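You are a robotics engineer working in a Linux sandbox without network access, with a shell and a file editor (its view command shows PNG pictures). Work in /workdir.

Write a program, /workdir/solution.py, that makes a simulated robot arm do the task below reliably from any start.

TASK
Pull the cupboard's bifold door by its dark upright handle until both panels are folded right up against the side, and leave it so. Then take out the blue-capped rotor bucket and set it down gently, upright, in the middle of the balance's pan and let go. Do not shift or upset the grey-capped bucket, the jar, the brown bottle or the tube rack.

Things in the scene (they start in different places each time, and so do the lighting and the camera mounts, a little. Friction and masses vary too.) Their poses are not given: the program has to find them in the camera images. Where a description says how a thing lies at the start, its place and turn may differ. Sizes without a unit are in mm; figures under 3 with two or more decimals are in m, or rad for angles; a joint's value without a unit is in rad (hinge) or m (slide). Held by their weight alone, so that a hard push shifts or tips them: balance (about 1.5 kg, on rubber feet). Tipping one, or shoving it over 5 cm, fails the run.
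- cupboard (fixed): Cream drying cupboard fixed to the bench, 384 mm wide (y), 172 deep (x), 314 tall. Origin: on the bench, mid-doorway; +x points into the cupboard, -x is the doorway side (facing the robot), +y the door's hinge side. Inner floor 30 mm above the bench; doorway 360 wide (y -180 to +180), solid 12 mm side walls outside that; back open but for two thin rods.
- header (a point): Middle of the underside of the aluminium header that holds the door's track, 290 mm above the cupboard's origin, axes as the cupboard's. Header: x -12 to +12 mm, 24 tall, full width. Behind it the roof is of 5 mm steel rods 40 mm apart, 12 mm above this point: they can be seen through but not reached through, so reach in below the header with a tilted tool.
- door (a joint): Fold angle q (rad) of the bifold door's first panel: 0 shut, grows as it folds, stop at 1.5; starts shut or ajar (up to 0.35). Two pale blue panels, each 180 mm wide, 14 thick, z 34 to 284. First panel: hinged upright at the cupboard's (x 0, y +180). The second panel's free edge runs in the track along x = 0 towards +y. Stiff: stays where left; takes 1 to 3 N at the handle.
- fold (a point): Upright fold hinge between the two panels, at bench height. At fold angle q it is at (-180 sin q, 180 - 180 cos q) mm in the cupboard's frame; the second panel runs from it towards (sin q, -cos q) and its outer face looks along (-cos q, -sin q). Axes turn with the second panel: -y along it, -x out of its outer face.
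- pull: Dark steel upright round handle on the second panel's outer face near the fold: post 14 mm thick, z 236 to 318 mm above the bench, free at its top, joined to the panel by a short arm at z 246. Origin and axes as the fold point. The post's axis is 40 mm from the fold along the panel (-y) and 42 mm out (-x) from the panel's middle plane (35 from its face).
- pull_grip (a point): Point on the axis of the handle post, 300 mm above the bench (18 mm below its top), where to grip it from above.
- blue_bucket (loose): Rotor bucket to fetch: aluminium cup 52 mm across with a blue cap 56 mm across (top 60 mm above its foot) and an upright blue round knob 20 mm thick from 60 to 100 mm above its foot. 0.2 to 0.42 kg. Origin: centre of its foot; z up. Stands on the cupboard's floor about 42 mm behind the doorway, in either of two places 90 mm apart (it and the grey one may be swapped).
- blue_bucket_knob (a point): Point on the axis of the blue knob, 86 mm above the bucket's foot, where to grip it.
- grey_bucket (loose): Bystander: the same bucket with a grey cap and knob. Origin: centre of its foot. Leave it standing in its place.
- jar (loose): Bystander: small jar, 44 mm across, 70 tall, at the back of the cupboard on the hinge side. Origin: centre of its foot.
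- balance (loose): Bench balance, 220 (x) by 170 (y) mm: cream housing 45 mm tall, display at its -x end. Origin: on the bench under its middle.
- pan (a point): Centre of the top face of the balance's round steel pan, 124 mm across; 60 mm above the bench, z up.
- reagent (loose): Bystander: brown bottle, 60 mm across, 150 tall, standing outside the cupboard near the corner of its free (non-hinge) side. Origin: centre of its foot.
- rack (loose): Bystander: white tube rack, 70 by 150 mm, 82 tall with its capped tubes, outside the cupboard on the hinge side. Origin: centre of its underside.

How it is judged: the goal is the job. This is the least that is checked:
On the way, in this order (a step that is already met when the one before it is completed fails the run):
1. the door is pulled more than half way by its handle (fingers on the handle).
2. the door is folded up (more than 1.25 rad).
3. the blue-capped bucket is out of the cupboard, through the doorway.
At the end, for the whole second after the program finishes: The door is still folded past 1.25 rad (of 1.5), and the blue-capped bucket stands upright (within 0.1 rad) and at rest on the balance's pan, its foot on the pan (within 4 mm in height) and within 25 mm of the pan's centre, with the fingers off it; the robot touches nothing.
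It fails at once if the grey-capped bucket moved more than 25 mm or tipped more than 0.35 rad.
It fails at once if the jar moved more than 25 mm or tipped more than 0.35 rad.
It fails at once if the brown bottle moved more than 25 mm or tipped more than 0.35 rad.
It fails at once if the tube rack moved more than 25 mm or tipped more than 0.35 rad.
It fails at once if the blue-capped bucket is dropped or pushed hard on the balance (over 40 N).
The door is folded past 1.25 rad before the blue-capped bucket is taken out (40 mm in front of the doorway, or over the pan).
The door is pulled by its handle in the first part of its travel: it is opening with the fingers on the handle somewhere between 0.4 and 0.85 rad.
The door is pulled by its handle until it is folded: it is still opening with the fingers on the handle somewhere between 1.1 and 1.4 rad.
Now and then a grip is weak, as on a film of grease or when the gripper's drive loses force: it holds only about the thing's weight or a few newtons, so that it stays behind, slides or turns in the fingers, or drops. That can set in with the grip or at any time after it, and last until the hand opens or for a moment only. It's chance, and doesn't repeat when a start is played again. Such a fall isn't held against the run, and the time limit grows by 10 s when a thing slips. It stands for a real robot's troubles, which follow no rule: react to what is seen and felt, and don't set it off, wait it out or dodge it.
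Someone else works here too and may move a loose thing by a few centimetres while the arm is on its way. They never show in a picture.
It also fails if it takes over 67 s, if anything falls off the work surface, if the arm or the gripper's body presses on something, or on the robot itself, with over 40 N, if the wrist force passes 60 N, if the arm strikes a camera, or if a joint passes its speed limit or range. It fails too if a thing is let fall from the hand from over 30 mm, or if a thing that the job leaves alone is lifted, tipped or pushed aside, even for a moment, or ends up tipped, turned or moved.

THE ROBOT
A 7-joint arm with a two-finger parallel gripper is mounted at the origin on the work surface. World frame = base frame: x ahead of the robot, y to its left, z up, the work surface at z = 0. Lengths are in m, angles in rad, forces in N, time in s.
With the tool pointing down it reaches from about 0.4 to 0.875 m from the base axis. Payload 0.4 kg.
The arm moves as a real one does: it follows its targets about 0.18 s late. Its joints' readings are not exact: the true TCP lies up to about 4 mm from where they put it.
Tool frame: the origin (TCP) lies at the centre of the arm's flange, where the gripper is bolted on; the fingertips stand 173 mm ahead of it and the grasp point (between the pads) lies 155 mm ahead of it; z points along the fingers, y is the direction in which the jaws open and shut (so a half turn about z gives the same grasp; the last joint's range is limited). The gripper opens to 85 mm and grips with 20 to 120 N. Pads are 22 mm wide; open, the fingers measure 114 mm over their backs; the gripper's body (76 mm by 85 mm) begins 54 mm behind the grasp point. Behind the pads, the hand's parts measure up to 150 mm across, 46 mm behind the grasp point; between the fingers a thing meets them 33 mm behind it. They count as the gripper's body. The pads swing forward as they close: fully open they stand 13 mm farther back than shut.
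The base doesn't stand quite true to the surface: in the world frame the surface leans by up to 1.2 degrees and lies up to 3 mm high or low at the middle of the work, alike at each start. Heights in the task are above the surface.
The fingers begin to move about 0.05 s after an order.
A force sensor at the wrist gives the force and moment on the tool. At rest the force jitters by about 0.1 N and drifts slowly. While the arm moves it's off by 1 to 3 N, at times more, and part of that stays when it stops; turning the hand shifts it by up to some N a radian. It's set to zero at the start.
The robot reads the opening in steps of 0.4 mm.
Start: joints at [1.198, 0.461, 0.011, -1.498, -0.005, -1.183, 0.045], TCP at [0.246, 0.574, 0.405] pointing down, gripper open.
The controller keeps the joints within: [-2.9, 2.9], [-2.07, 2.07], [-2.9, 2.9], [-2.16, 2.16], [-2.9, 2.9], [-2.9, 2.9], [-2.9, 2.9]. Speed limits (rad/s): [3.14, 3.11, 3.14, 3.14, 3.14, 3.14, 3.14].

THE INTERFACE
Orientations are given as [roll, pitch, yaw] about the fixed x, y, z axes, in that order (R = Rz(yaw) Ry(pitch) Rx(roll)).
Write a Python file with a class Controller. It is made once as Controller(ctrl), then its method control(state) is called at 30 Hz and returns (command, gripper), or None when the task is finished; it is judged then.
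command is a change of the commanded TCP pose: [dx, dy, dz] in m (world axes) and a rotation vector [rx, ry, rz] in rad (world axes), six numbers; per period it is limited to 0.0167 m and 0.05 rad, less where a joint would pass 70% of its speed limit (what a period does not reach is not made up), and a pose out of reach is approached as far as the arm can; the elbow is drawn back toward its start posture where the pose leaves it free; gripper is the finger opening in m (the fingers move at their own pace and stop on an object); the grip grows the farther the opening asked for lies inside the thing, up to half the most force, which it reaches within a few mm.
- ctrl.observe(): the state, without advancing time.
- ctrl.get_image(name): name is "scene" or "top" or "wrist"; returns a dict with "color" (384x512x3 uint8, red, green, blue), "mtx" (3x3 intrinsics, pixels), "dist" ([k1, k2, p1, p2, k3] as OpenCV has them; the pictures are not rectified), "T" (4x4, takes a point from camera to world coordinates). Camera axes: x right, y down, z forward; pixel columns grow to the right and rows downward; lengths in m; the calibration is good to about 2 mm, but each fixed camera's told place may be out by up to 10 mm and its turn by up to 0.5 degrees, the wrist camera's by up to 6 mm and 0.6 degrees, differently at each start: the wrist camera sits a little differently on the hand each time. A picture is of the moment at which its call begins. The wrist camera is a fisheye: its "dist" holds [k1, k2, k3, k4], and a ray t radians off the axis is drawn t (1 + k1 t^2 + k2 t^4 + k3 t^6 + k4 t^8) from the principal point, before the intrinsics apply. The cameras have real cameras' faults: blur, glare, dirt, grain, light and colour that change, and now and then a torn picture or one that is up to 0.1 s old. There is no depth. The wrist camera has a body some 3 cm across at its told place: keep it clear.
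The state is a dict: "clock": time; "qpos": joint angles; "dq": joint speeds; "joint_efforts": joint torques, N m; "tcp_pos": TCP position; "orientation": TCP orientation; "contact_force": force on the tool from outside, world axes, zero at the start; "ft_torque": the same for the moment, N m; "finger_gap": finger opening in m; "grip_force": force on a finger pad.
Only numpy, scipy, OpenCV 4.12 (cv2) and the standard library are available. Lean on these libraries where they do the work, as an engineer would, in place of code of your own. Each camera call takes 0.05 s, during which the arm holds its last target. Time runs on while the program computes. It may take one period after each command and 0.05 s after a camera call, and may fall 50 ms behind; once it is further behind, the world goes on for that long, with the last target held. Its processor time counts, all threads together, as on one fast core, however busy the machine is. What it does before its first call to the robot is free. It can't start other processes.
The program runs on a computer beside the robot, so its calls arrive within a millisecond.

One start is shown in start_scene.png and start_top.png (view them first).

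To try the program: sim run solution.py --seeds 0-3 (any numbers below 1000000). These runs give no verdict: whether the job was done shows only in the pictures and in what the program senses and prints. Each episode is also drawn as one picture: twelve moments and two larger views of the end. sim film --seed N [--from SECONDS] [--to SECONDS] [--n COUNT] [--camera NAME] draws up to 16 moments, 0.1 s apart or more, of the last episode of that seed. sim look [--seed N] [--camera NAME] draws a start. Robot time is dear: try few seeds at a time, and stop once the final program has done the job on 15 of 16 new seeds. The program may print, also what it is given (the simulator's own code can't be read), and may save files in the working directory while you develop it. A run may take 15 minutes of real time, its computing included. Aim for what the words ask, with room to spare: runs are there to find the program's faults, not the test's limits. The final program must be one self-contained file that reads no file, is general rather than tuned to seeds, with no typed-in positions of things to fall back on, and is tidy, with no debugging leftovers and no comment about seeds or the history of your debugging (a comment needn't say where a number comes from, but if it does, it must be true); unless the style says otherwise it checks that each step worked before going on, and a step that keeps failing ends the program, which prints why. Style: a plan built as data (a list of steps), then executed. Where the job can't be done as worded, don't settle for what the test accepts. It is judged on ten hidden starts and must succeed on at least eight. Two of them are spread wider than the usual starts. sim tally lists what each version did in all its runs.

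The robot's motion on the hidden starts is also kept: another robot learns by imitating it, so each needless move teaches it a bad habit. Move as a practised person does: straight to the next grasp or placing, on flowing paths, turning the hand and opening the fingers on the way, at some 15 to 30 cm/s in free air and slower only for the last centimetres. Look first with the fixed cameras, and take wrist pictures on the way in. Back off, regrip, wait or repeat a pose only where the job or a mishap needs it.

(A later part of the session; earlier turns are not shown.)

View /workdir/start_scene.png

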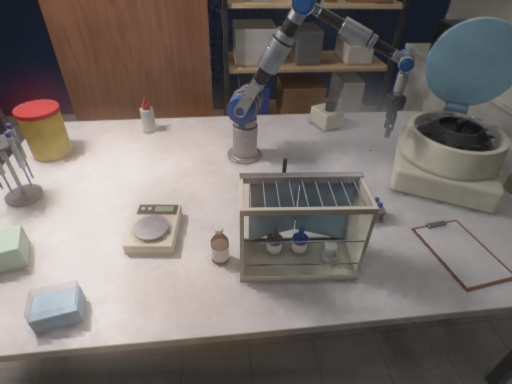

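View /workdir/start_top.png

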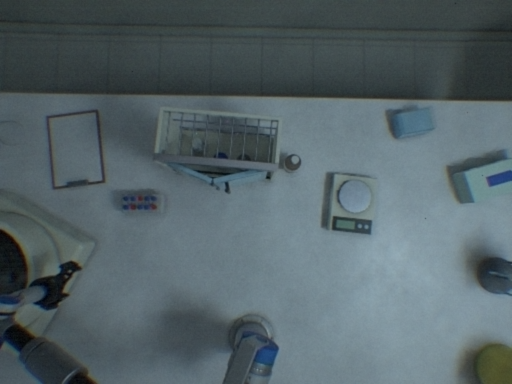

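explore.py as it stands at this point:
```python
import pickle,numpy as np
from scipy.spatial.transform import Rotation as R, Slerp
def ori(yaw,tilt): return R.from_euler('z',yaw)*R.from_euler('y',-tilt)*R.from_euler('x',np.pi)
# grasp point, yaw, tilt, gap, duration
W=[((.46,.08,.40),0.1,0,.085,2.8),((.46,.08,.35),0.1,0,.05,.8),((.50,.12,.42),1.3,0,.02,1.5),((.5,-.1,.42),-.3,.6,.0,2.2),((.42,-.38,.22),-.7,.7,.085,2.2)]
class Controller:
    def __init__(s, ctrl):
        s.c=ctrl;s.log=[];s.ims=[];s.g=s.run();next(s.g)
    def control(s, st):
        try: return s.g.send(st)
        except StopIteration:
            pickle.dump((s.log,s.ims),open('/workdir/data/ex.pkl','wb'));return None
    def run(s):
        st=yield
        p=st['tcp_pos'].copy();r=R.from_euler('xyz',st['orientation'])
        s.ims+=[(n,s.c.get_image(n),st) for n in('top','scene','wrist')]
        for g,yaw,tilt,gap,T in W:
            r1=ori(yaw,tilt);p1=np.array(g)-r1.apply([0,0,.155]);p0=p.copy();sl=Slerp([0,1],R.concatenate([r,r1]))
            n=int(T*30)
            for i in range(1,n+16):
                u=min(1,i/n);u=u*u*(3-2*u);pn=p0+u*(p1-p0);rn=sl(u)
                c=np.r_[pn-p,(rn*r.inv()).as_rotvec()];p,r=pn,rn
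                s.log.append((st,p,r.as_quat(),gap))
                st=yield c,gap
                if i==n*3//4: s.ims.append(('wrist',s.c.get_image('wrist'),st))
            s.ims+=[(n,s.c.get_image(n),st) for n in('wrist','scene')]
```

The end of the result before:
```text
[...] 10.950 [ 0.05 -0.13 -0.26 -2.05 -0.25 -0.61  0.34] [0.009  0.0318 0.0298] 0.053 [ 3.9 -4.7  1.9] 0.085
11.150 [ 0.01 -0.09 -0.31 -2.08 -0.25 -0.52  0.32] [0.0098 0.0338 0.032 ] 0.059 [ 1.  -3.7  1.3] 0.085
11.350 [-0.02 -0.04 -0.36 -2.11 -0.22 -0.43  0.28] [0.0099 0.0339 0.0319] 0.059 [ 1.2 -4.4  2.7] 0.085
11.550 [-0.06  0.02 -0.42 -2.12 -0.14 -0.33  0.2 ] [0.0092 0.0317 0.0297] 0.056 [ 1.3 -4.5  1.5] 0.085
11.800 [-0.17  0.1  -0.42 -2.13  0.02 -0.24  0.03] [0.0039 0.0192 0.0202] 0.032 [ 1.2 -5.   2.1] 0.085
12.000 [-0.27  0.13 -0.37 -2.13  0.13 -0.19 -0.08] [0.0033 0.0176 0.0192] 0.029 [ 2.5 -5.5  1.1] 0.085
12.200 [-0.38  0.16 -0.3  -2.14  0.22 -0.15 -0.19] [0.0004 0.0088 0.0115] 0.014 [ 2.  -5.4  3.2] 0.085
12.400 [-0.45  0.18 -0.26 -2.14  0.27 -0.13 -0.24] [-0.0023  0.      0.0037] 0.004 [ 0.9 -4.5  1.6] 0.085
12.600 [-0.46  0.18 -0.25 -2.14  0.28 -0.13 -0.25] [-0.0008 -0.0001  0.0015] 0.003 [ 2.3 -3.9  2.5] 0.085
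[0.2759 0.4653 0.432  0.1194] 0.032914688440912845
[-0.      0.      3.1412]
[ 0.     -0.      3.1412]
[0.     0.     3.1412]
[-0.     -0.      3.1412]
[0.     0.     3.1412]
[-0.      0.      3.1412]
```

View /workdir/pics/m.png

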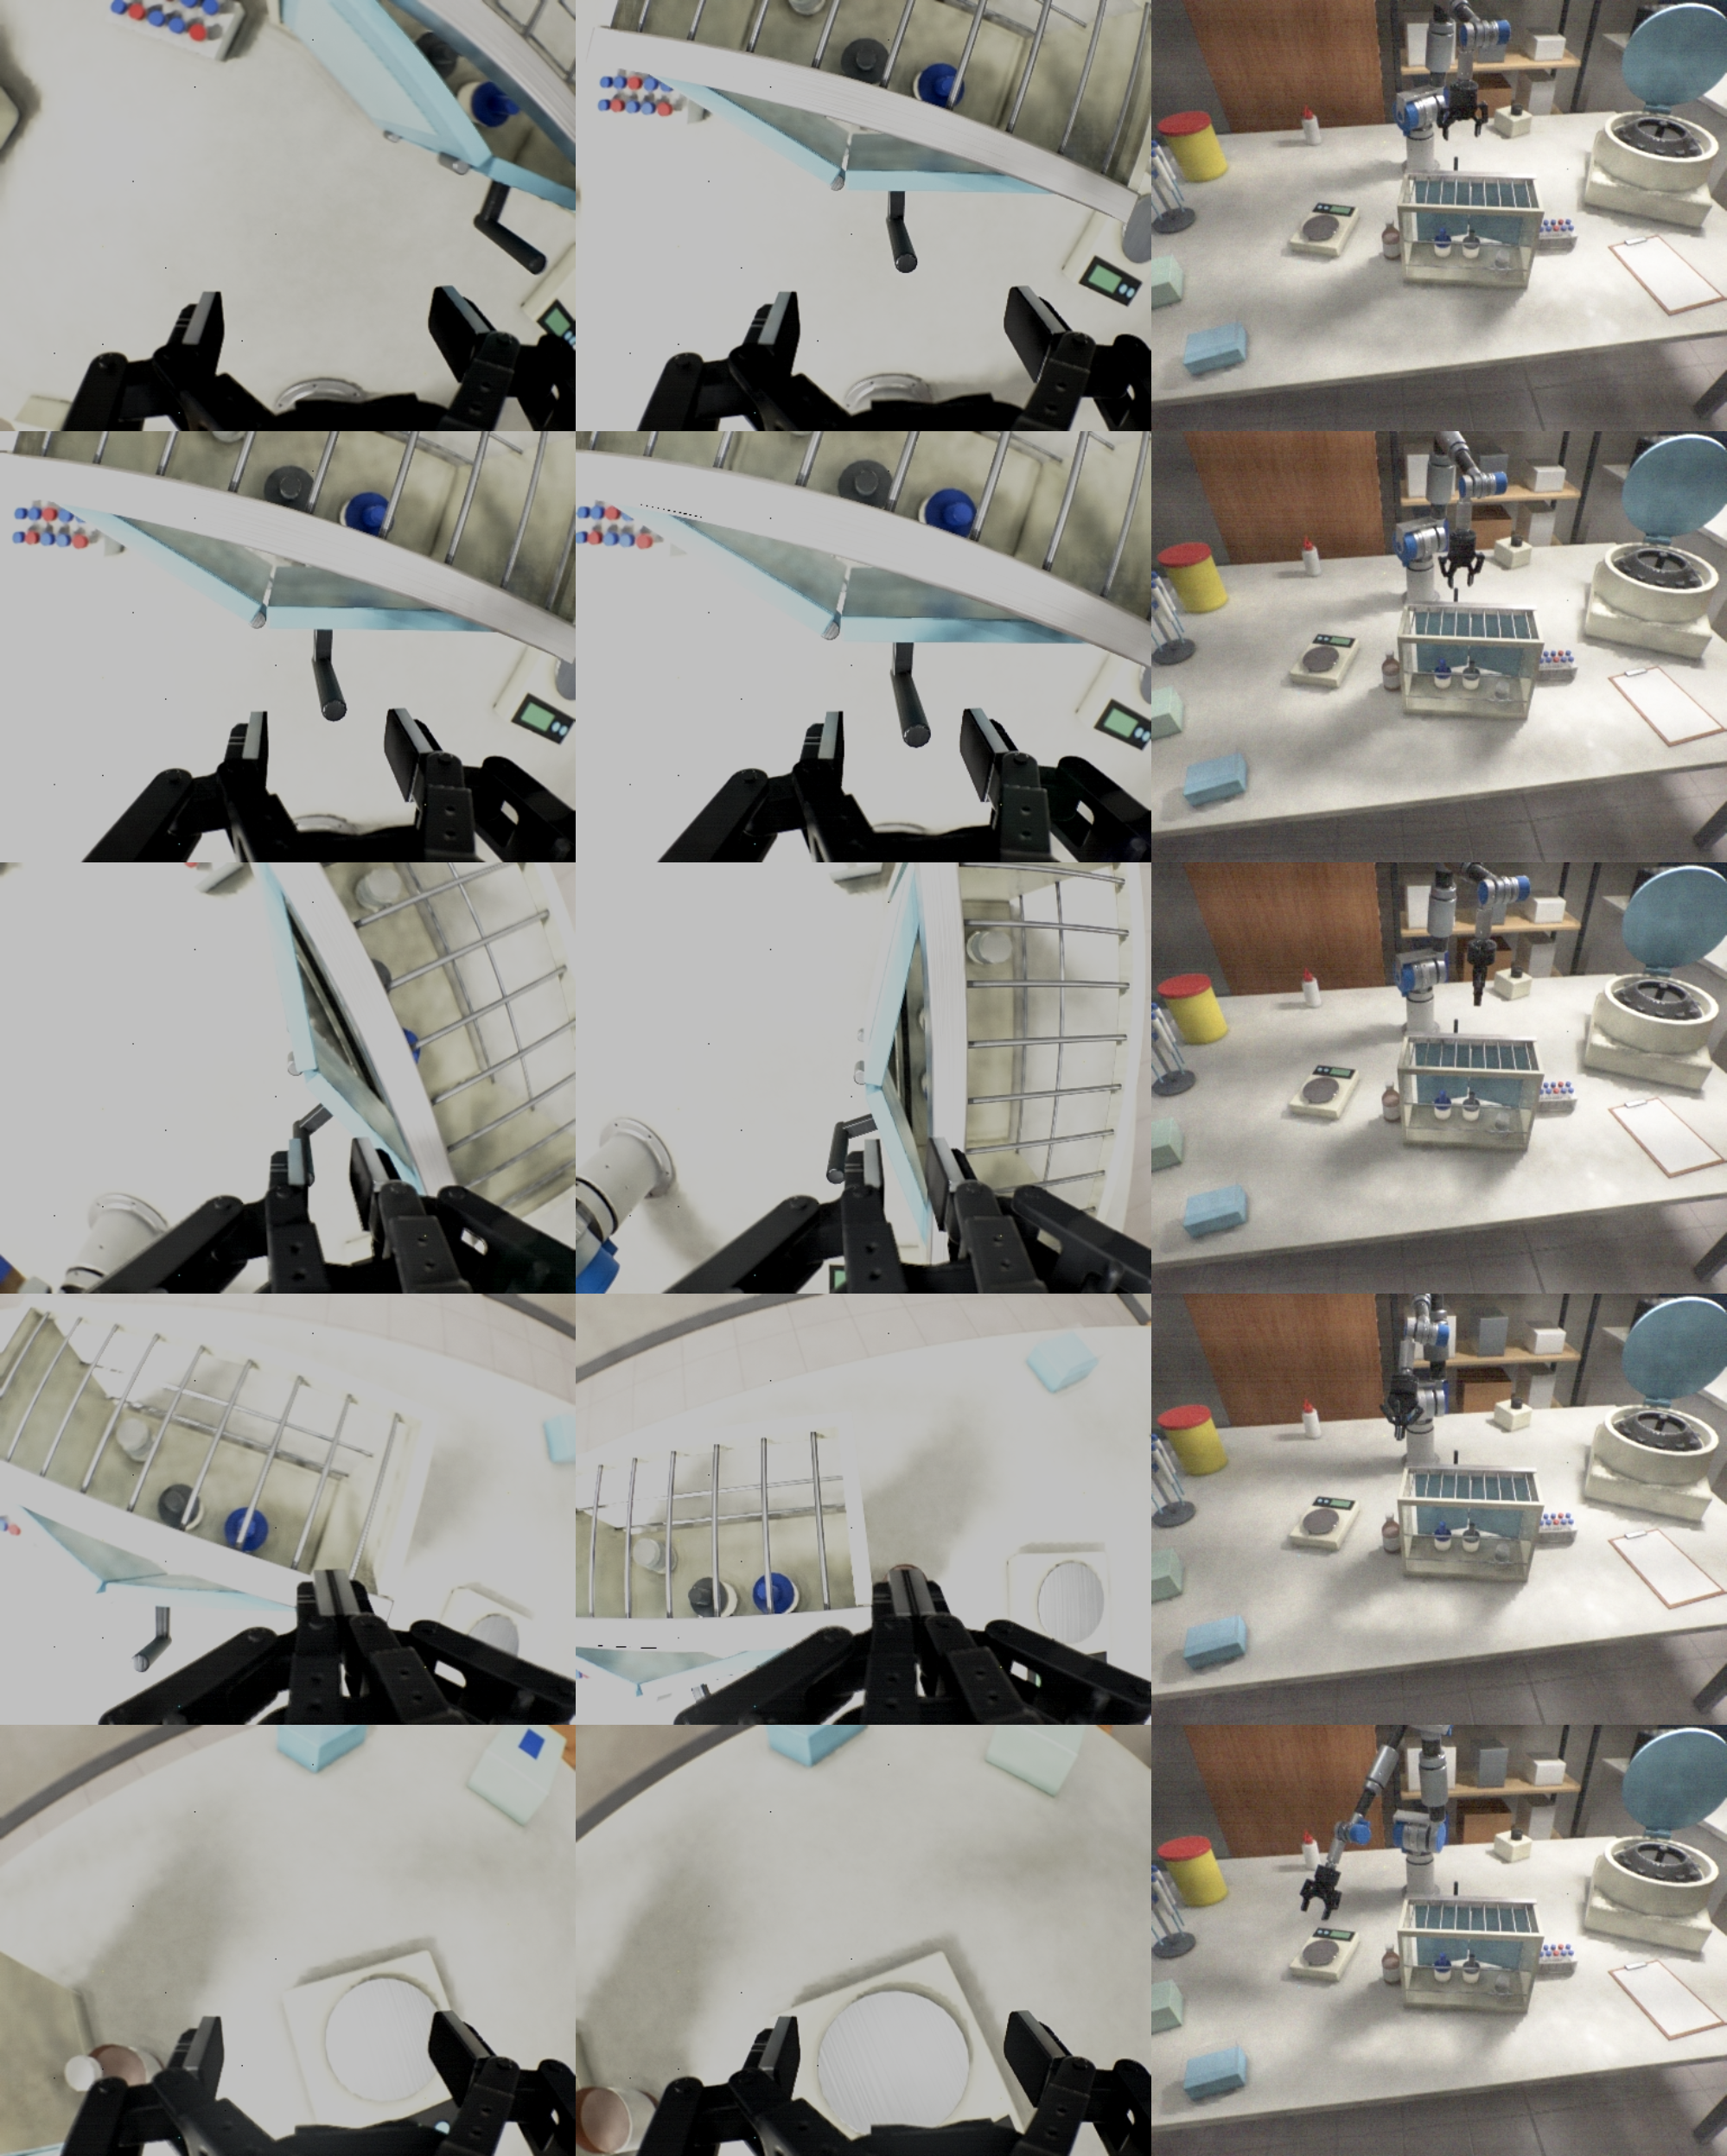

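```bash
cd /workdir; cat > v.py <<'E'
import pickle,cv2,numpy as np
np.set_printoptions(precision=4,suppress=True,linewidth=160)
from scipy.spatial.transform import Rotation as R
from scipy.optimize import least_squares
log,ims=pickle.load(open('data/ex.pkl','rb'))
Q=np.array([l[0]['qpos'] for l in log]);P=np.array([l[0]['tcp_pos'] for l in log])
Rm=np.tile(np.eye(3),(len(Q),1,1));A=[]
for i,(ax,sg) in enumerate(zip('zyzyzyz',(1,1,1,-1,1,-1,1))):
    Rm=Rm@R.from_euler(ax,sg*Q[:,i]).as_matrix();A.append(Rm)
cols=[(i,j) for i in (0,2,4) for j in range(3)]+[(1,0),(3,0),(5,0),(6,2),(6,0),(6,1)]
M=np.stack([A[i][:,:,j].ravel() for i,j in cols],1)
x=np.linalg.lstsq(M,P.ravel(),rcond=None)[0];print(dict(zip(cols,x.round(4))),np.abs(M@x-P.ravel()).max())
# lag
t=np.array([l[0]['clock'] for l in log]);C=np.array([l[1] for l in log])
print(np.unique(np.diff(t).round(3),return_counts=True))
tt=np.arange(0,t[-1],.002);Ci=C[np.searchsorted(t,tt,'right')-1]
from scipy.signal import lfilter
for d,tau,n in [(.18,0,0),(.1,.08,1),(.06,.06,2),(.08,.05,2),(.1,.04,2),(.02,.08,2),(.1,.045,2),(.12,.07,1)]:
    y=Ci-Ci[0]
    for _ in range(n): a=np.exp(-.002/tau);y=lfilter([1-a],[1,-a],y,axis=0)
    y=np.stack([np.interp(t-d,tt,y[:,j]) for j in range(3)],1)+Ci[0]
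    print(d,tau,n,np.sqrt(((y-P)**2).mean()),np.abs(y-P).max())
E
python3 v.py
```

View /workdir/pics/film_19_0.png

```text
{(0, 0): np.float64(-0.0), (0, 1): np.float64(0.0761), (0, 2): np.float64(0.2726), (2, 0): np.float64(0.0), (2, 1): np.float64(-0.0598), (2, 2): np.float64(0.4756), (4, 0): np.float64(-0.0), (4, 1): np.float64(-0.0415), (4, 2): np.float64(0.4453), (1, 0): np.float64(-0.0), (3, 0): np.float64(-0.0), (5, 0): np.float64(-0.0), (6, 2): np.float64(0.1252), (6, 0): np.float64(-0.0), (6, 1): np.float64(-0.0)} 1.2212453270876722e-15
(array([0.033, 0.083, 0.133, 0.183]), array([349,   5,   4,   1]))
0.18 0 0 0.0018373540279419563 0.008758738162994079
0.1 0.08 1 0.00189783222187642 0.004882429929032983
0.06 0.06 2 0.001993233076664548 0.004696144213212516
0.08 0.05 2 0.0019851292958610015 0.00492752136687602
0.1 0.04 2 0.0019637143242494173 0.005302371995459854
0.02 0.08 2 0.002069972243116861 0.005016232583543667
0.1 0.045 2 0.0015350569674825406 0.004390175988448819
0.12 0.07 1 0.0015324480085290714 0.004368093619602109
```

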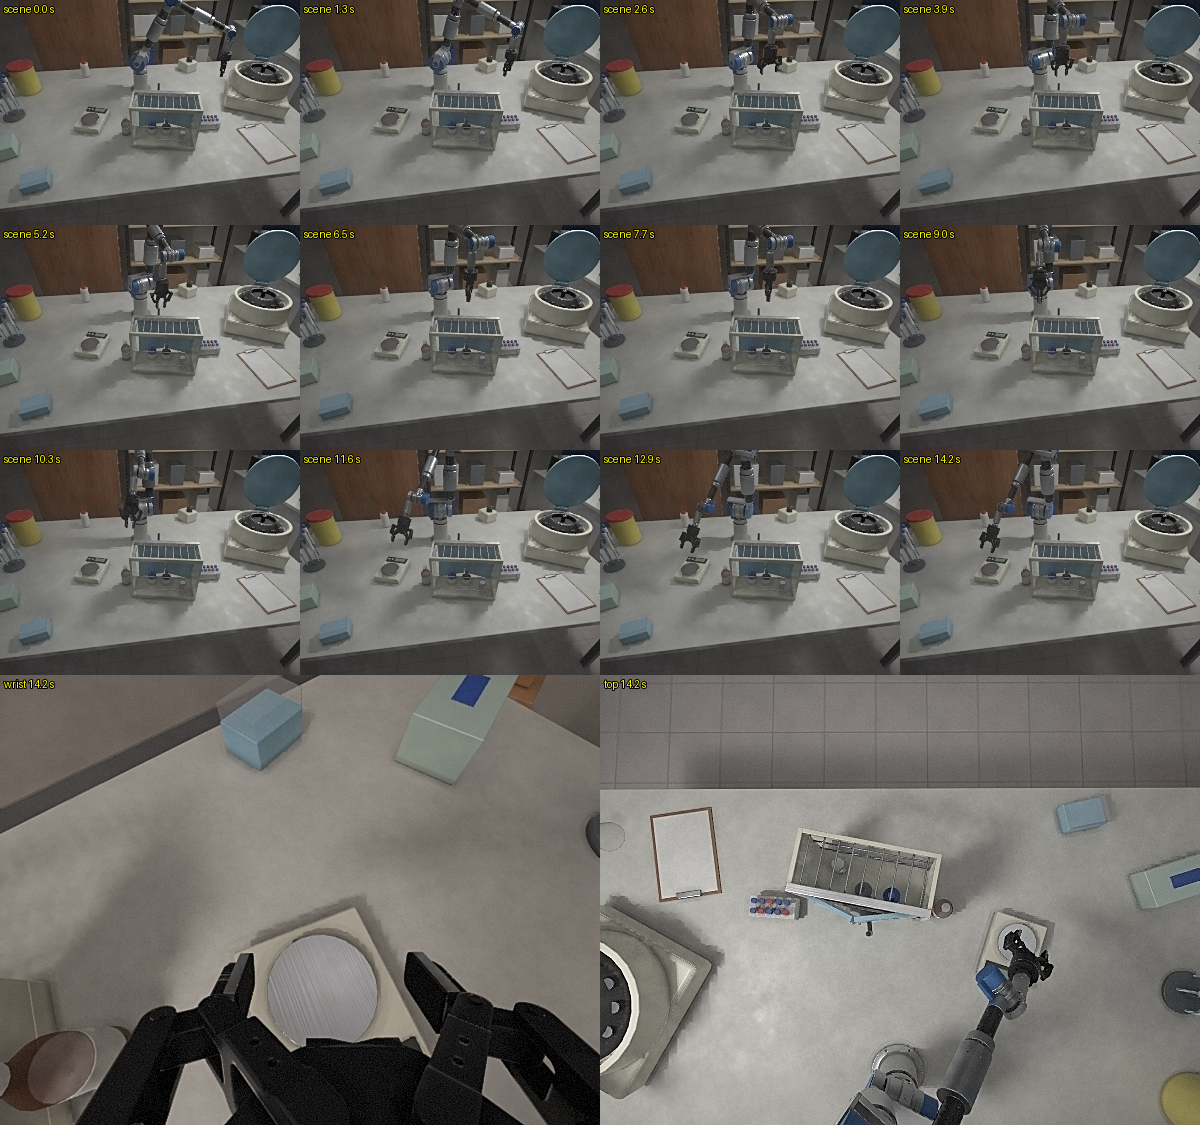

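```bash
cd /workdir; cp data/ex.pkl data/ex0.pkl; python3 - <<'E'
s=open('explore.py').read()
import re
s=re.sub(r"W=\[.*\n","W=[((.45,.12,.36),0.0,0,.05,2.4),((.52,.03,.2),0.,0.6,.05,1.6),((.52,.03,.116),0,.6,.05,1.0),((.42,.03,.13),0,.6,.05,1.5),((.46,-.06,.16),-.5,.6,.05,1.5),((.5,0.,.2),0.3,.6,.05,1.5)]\n",s,1)
open('explore.py','w').write(s)
E
sim run explore.py --seeds 12; cp data/ex.pkl data/ex12.pkl
cat > v.py <<'E'
import pickle,cv2,numpy as np
np.set_printoptions(precision=4,suppress=True,linewidth=160)
from scipy.spatial.transform import Rotation as R
log,ims=pickle.load(open('data/ex12.pkl','rb'))
for st,p,q,g in log[70::5]:
    w=p-R.from_quat(q).apply([0,0,.1252])-[0,0,.2726]
    print('%.3f'%st['clock'],st['qpos'].round(2),(st['tcp_pos']-p).round(4),'%.3f'%(R.from_euler('xyz',st['orientation'])*R.from_quat(q).inv()).magnitude(),st['contact_force'].round(1),np.linalg.norm(w).round(3))
E
python3 v.py; ls pics
```

```text
seed 12: ran (14.85 s)
  peaks (forces smoothed over 0.04 s; joint_speed as a share of its limit): {'wrist_N': 0.89, 'joint_speed': 0.63}
seed 12 drawn, picture: /workdir/pics/film_20_12.png
1 run
2.533 [ 0.7   0.13 -0.38 -1.69  0.05 -1.32  0.27] [-0.0078  0.0124 -0.0008] 0.035 [ 0.2 -0.1  0.5] 0.593
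2.700 [ 0.66  0.13 -0.38 -1.69  0.05 -1.33  0.27] [-0.002   0.      0.0017] 0.006 [-0.3  1.1 -0.7] 0.593
2.867 [ 0.65  0.13 -0.36 -1.68  0.05 -1.33  0.28] [-0.0004 -0.0006  0.001 ] 0.004 [-0.4  1.6 -0.5] 0.593
3.033 [ 0.63  0.13 -0.35 -1.68  0.05 -1.33  0.28] [0.0008 0.0007 0.0006] 0.001 [ 0.1  0.5 -0.4] 0.593
3.300 [ 0.61  0.13 -0.33 -1.69  0.04 -1.33  0.28] [0.002  0.0029 0.0032] 0.012 [-0.6  0.8  0. ] 0.589
3.467 [ 0.61  0.13 -0.32 -1.7   0.04 -1.31  0.28] [0.0022 0.0075 0.0143] 0.045 [-0.5  1.1  0.1] 0.574
3.633 [ 0.6   0.12 -0.31 -1.74  0.02 -1.25  0.28] [0.0028 0.012  0.0247] 0.076 [-0.1 -0.2  0.9] 0.551
3.800 [ 0.59  0.1  -0.31 -1.8   0.   -1.14  0.28] [0.0035 0.0157 0.0318] 0.099 [-1.3  0.6  0.4] 0.522
3.967 [ 0.58  0.1  -0.31 -1.87 -0.02 -1.    0.28] [0.0038 0.0198 0.0358] 0.112 [0.8 1.3 0.3] 0.491
4.133 [ 0.57  0.09 -0.32 -1.95 -0.05 -0.83  0.28] [0.0039 0.0205 0.0367] 0.114 [-1.4  1.6 -0.4] 0.46
4.300 [ 0.56  0.09 -0.34 -2.03 -0.07 -0.66  0.28] [0.003  0.0187 0.0372] 0.101 [-0.6  2.3 -0. ] 0.433
4.517 [ 0.57  0.12 -0.39 -2.11 -0.09 -0.45  0.27] [0.0018 0.0105 0.0257] 0.064 [-0.2 -0.2  0.2] 0.412
4.683 [ 0.61  0.15 -0.45 -2.14 -0.05 -0.33  0.22] [0.0019 0.0086 0.0223] 0.052 [ 0.1  1.4 -0. ] 0.4
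4.850 [ 0.67  0.2  -0.54 -2.15  0.08 -0.24  0.1 ] [0.0006 0.0033 0.0106] 0.022 [0.  0.4 0.2] 0.396
5.017 [ 0.7   0.22 -0.58 -2.15  0.15 -0.21  0.03] [0.0001 0.0004 0.004 ] 0.005 [ 0.2  1.1 -0.1] 0.396
5.183 [ 0.7   0.23 -0.58 -2.15  0.17 -0.2   0.01] [ 0.0002 -0.0001  0.0026] 0.005 [-0.4  1.2 -0.1] 0.396
5.350 [ 0.7   0.23 -0.59 -2.15  0.18 -0.2   0.01] [0.0002 0.     0.0019] 0.003 [-0.1  1.  -0.2] 0.396
5.617 [ 0.71  0.24 -0.59 -2.15  0.18 -0.19  0.  ] [0.0002 0.0002 0.0093] 0.003 [-0.2  0.6 -0.3] 0.393
5.783 [ 0.71  0.25 -0.59 -2.16  0.25 -0.18 -0.06] [-0.0001  0.0017  0.0198] 0.006 [0.1 1.4 0.8] 0.387
5.950 [ 0.69  0.28 -0.59 -2.16  0.39 -0.16 -0.21] [-0.0004  0.0005  0.0262] 0.005 [0.8 0.6 0.2] 0.38
6.117 [ 0.64  0.32 -0.56 -2.16  0.61 -0.13 -0.43] [-0.0005  0.0005  0.0263] 0.005 [-0.4 -0.2  1.4] 0.375
6.333 [ 0.57  0.36 -0.5  -2.16  0.93 -0.11 -0.76] [-0.0005  0.0002  0.0164] 0.003 [ 0.1  0.2 -1.4] 0.371
6.500 [ 0.52  0.37 -0.48 -2.16  1.14 -0.11 -0.99] [-0.0006  0.0002  0.0086] 0.003 [-0.2  0.3 -0.4] 0.371
6.667 [ 0.49  0.38 -0.46 -2.16  1.27 -0.11 -1.12] [-0.0003 -0.0004  0.0023] 0.004 [0.1 0.3 0.2] 0.371
6.833 [ 0.49  0.39 -0.46 -2.16  1.29 -0.11 -1.15] [-0.0001  0.      0.0012] 0.004 [0.1 0.9 0.3] 0.371
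7.000 [ 0.49  0.39 -0.46 -2.16  1.3  -0.11 -1.15] [0.0002 0.0003 0.0009] 0.002 [0.5 1.2 0.3] 0.37
7.267 [ 0.48  0.39 -0.46 -2.16  1.3  -0.11 -1.16] [0.0048 0.0005 0.    ] 0.002 [-0.3  0.9  0.4] 0.366
7.433 [ 0.52  0.39 -0.51 -2.16  1.36 -0.13 -1.21] [ 0.0115  0.     -0.0011] 0.004 [ 0.9 -0.3  0.6] 0.356
7.600 [ 0.64  0.43 -0.65 -2.16  1.47 -0.2  -1.29] [ 0.0164 -0.0002 -0.0023] 0.009 [1.  0.7 1.7] 0.343
7.767 [ 0.85  0.57 -0.92 -2.16  1.62 -0.37 -1.34] [ 0.0193 -0.001  -0.006 ] 0.029 [0.7 1.1 0.4] 0.328
7.933 [ 1.02  0.86 -1.22 -2.16  1.76 -0.68 -1.32] [ 0.0273 -0.0051 -0.0112] 0.038 [0.3 1.1 0.1] 0.313
8.100 [ 1.08  1.03 -1.36 -2.16  1.8  -0.84 -1.27] [ 0.0393 -0.0039 -0.0084] 0.036 [-1.   0.8 -0.5] 0.299
8.317 [ 1.1   1.04 -1.39 -2.16  1.78 -0.87 -1.24] [ 0.0484 -0.0005 -0.    ] 0.037 [-0.1  0.3 -0.2] 0.287
8.483 [ 1.11  1.02 -1.4  -2.16  1.75 -0.87 -1.22] [0.0543 0.0009 0.0046] 0.040 [ 0.   1.7 -0.4] 0.28
8.650 [ 1.13  1.01 -1.41 -2.16  1.73 -0.86 -1.2 ] [0.0547 0.0016 0.0086] 0.043 [ 0.   0.8 -0.1] 0.278
8.817 [ 1.13  1.01 -1.41 -2.16  1.72 -0.86 -1.19] [0.0539 0.002  0.0102] 0.045 [0.  1.2 0.1] 0.278
8.983 [ 1.13  1.   -1.41 -2.16  1.72 -0.86 -1.19] [0.0538 0.0019 0.0105] 0.045 [-0.2  1.1  0. ] 0.278
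9.150 [ 1.13  1.01 -1.41 -2.16  1.72 -0.86 -1.19] [0.0537 0.002  0.0105] 0.045 [-0.1  1.1  0.2] 0.278
9.417 [ 1.13  1.   -1.41 -2.16  1.72 -0.86 -1.19] [0.0512 0.0042 0.0091] 0.046 [-0.4  1.   0.2] 0.281
9.583 [ 1.13  1.   -1.41 -2.16  1.71 -0.85 -1.17] [0.0457 0.0075 0.0066] 0.064 [ 0.5  1.  -0.1] 0.287
9.750 [ 1.12  1.01 -1.42 -2.15  1.69 -0.84 -1.12] [0.0421 0.0101 0.0055] 0.083 [0.8 1.1 0.3] 0.295
9.917 [ 1.11  1.02 -1.43 -2.13  1.67 -0.83 -1.04] [0.0405 0.0116 0.005 ] 0.097 [-0.9  0.4 -0. ] 0.305
10.083 [ 1.09  1.04 -1.44 -2.11  1.64 -0.83 -0.94] [0.04   0.0122 0.0046] 0.103 [ 0.1  0.8 -0.2] 0.316
10.250 [ 1.07  1.07 -1.46 -2.08  1.6  -0.83 -0.84] [0.0405 0.0117 0.005 ] 0.099 [ 0.8  0.7 -0.6] 0.326
10.467 [ 1.05  1.1  -1.47 -2.05  1.56 -0.83 -0.72] [0.0441 0.008  0.0071] 0.069 [0.8 1.3 0.3] 0.335
10.633 [ 1.04  1.12 -1.48 -2.04  1.54 -0.83 -0.65] [0.0451 0.0071 0.0077] 0.062 [-0.2  0.5 -0.2] 0.341
10.800 [ 1.02  1.14 -1.49 -2.02  1.52 -0.84 -0.6 ] [0.0485 0.004  0.0097] 0.047 [ 0.7  0.3 -0.2] 0.343
10.967 [ 1.02  1.15 -1.5  -2.01  1.52 -0.84 -0.57] [0.0518 0.0023 0.0105] 0.045 [0.3 1.  0.1] 0.343
11.133 [ 1.01  1.15 -1.5  -2.01  1.51 -0.85 -0.57] [0.0528 0.0019 0.0104] 0.046 [ 0.2  1.  -0.1] 0.343
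11.300 [ 1.01  1.15 -1.5  -2.01  1.51 -0.85 -0.57] [0.0531 0.0019 0.0104] 0.046 [-0.1  0.8 -0.4] 0.343
11.567 [ 1.01  1.15 -1.5  -2.01  1.51 -0.85 -0.57] [0.0518 0.0021 0.0085] 0.066 [0.1 0.7 0.2] 0.344
11.733 [ 1.01  1.15 -1.5  -2.01  1.52 -0.85 -0.61] [0.0494 0.0019 0.0059] 0.109 [-0.3  1.5  0.3] 0.346
11.900 [ 1.    1.12 -1.49 -2.    1.53 -0.85 -0.69] [0.0476 0.0019 0.0043] 0.149 [ 0.9  1.5 -0.4] 0.35
12.067 [ 0.98  1.07 -1.47 -1.99  1.54 -0.86 -0.81] [0.0465 0.0021 0.0028] 0.175 [0.5 0.5 1.1] 0.356
12.233 [ 0.96  1.01 -1.45 -1.98  1.54 -0.87 -0.95] [0.0461 0.002  0.0022] 0.185 [-1.4  0.6 -0.7] 0.363
12.400 [ 0.94  0.95 -1.41 -1.96  1.53 -0.89 -1.08] [0.0466 0.0019 0.0025] 0.180 [-0.2  0.6 -0.6] 0.371
12.617 [ 0.9   0.87 -1.37 -1.94  1.5  -0.91 -1.23] [0.0489 0.0011 0.0052] 0.131 [-0.2  1.6  0. ] 0.379
12.783 [ 0.88  0.83 -1.34 -1.93  1.48 -0.92 -1.3 ] [0.0495 0.0008 0.0057] 0.116 [-0.4  1.3  0.1] 0.385
12.950 [ 0.85  0.79 -1.3  -1.92  1.44 -0.92 -1.35] [0.0515 0.0004 0.0081] 0.072 [-0.3  0.5 -0.8] 0.386
13.117 [ 0.84  0.75 -1.26 -1.91  1.41 -0.91 -1.36] [0.0529 0.001  0.0098] 0.051 [-0.6  1.3  0.1] 0.386
13.283 [ 0.83  0.72 -1.24 -1.91  1.39 -0.88 -1.36] [0.0534 0.0016 0.0103] 0.046 [-0.4  0.8 -0.3] 0.386
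film_19_0.png
film_20_12.png
look_1.png
m.png
m_scene.png
m_top.png
p0_scene.png
p0_top.png
p0_wrist.png
p1_scene.png
p1_top.png
p1_wrist.png
<stdin>:3: DeprecationWarning: 'count' is passed as positional argument
```

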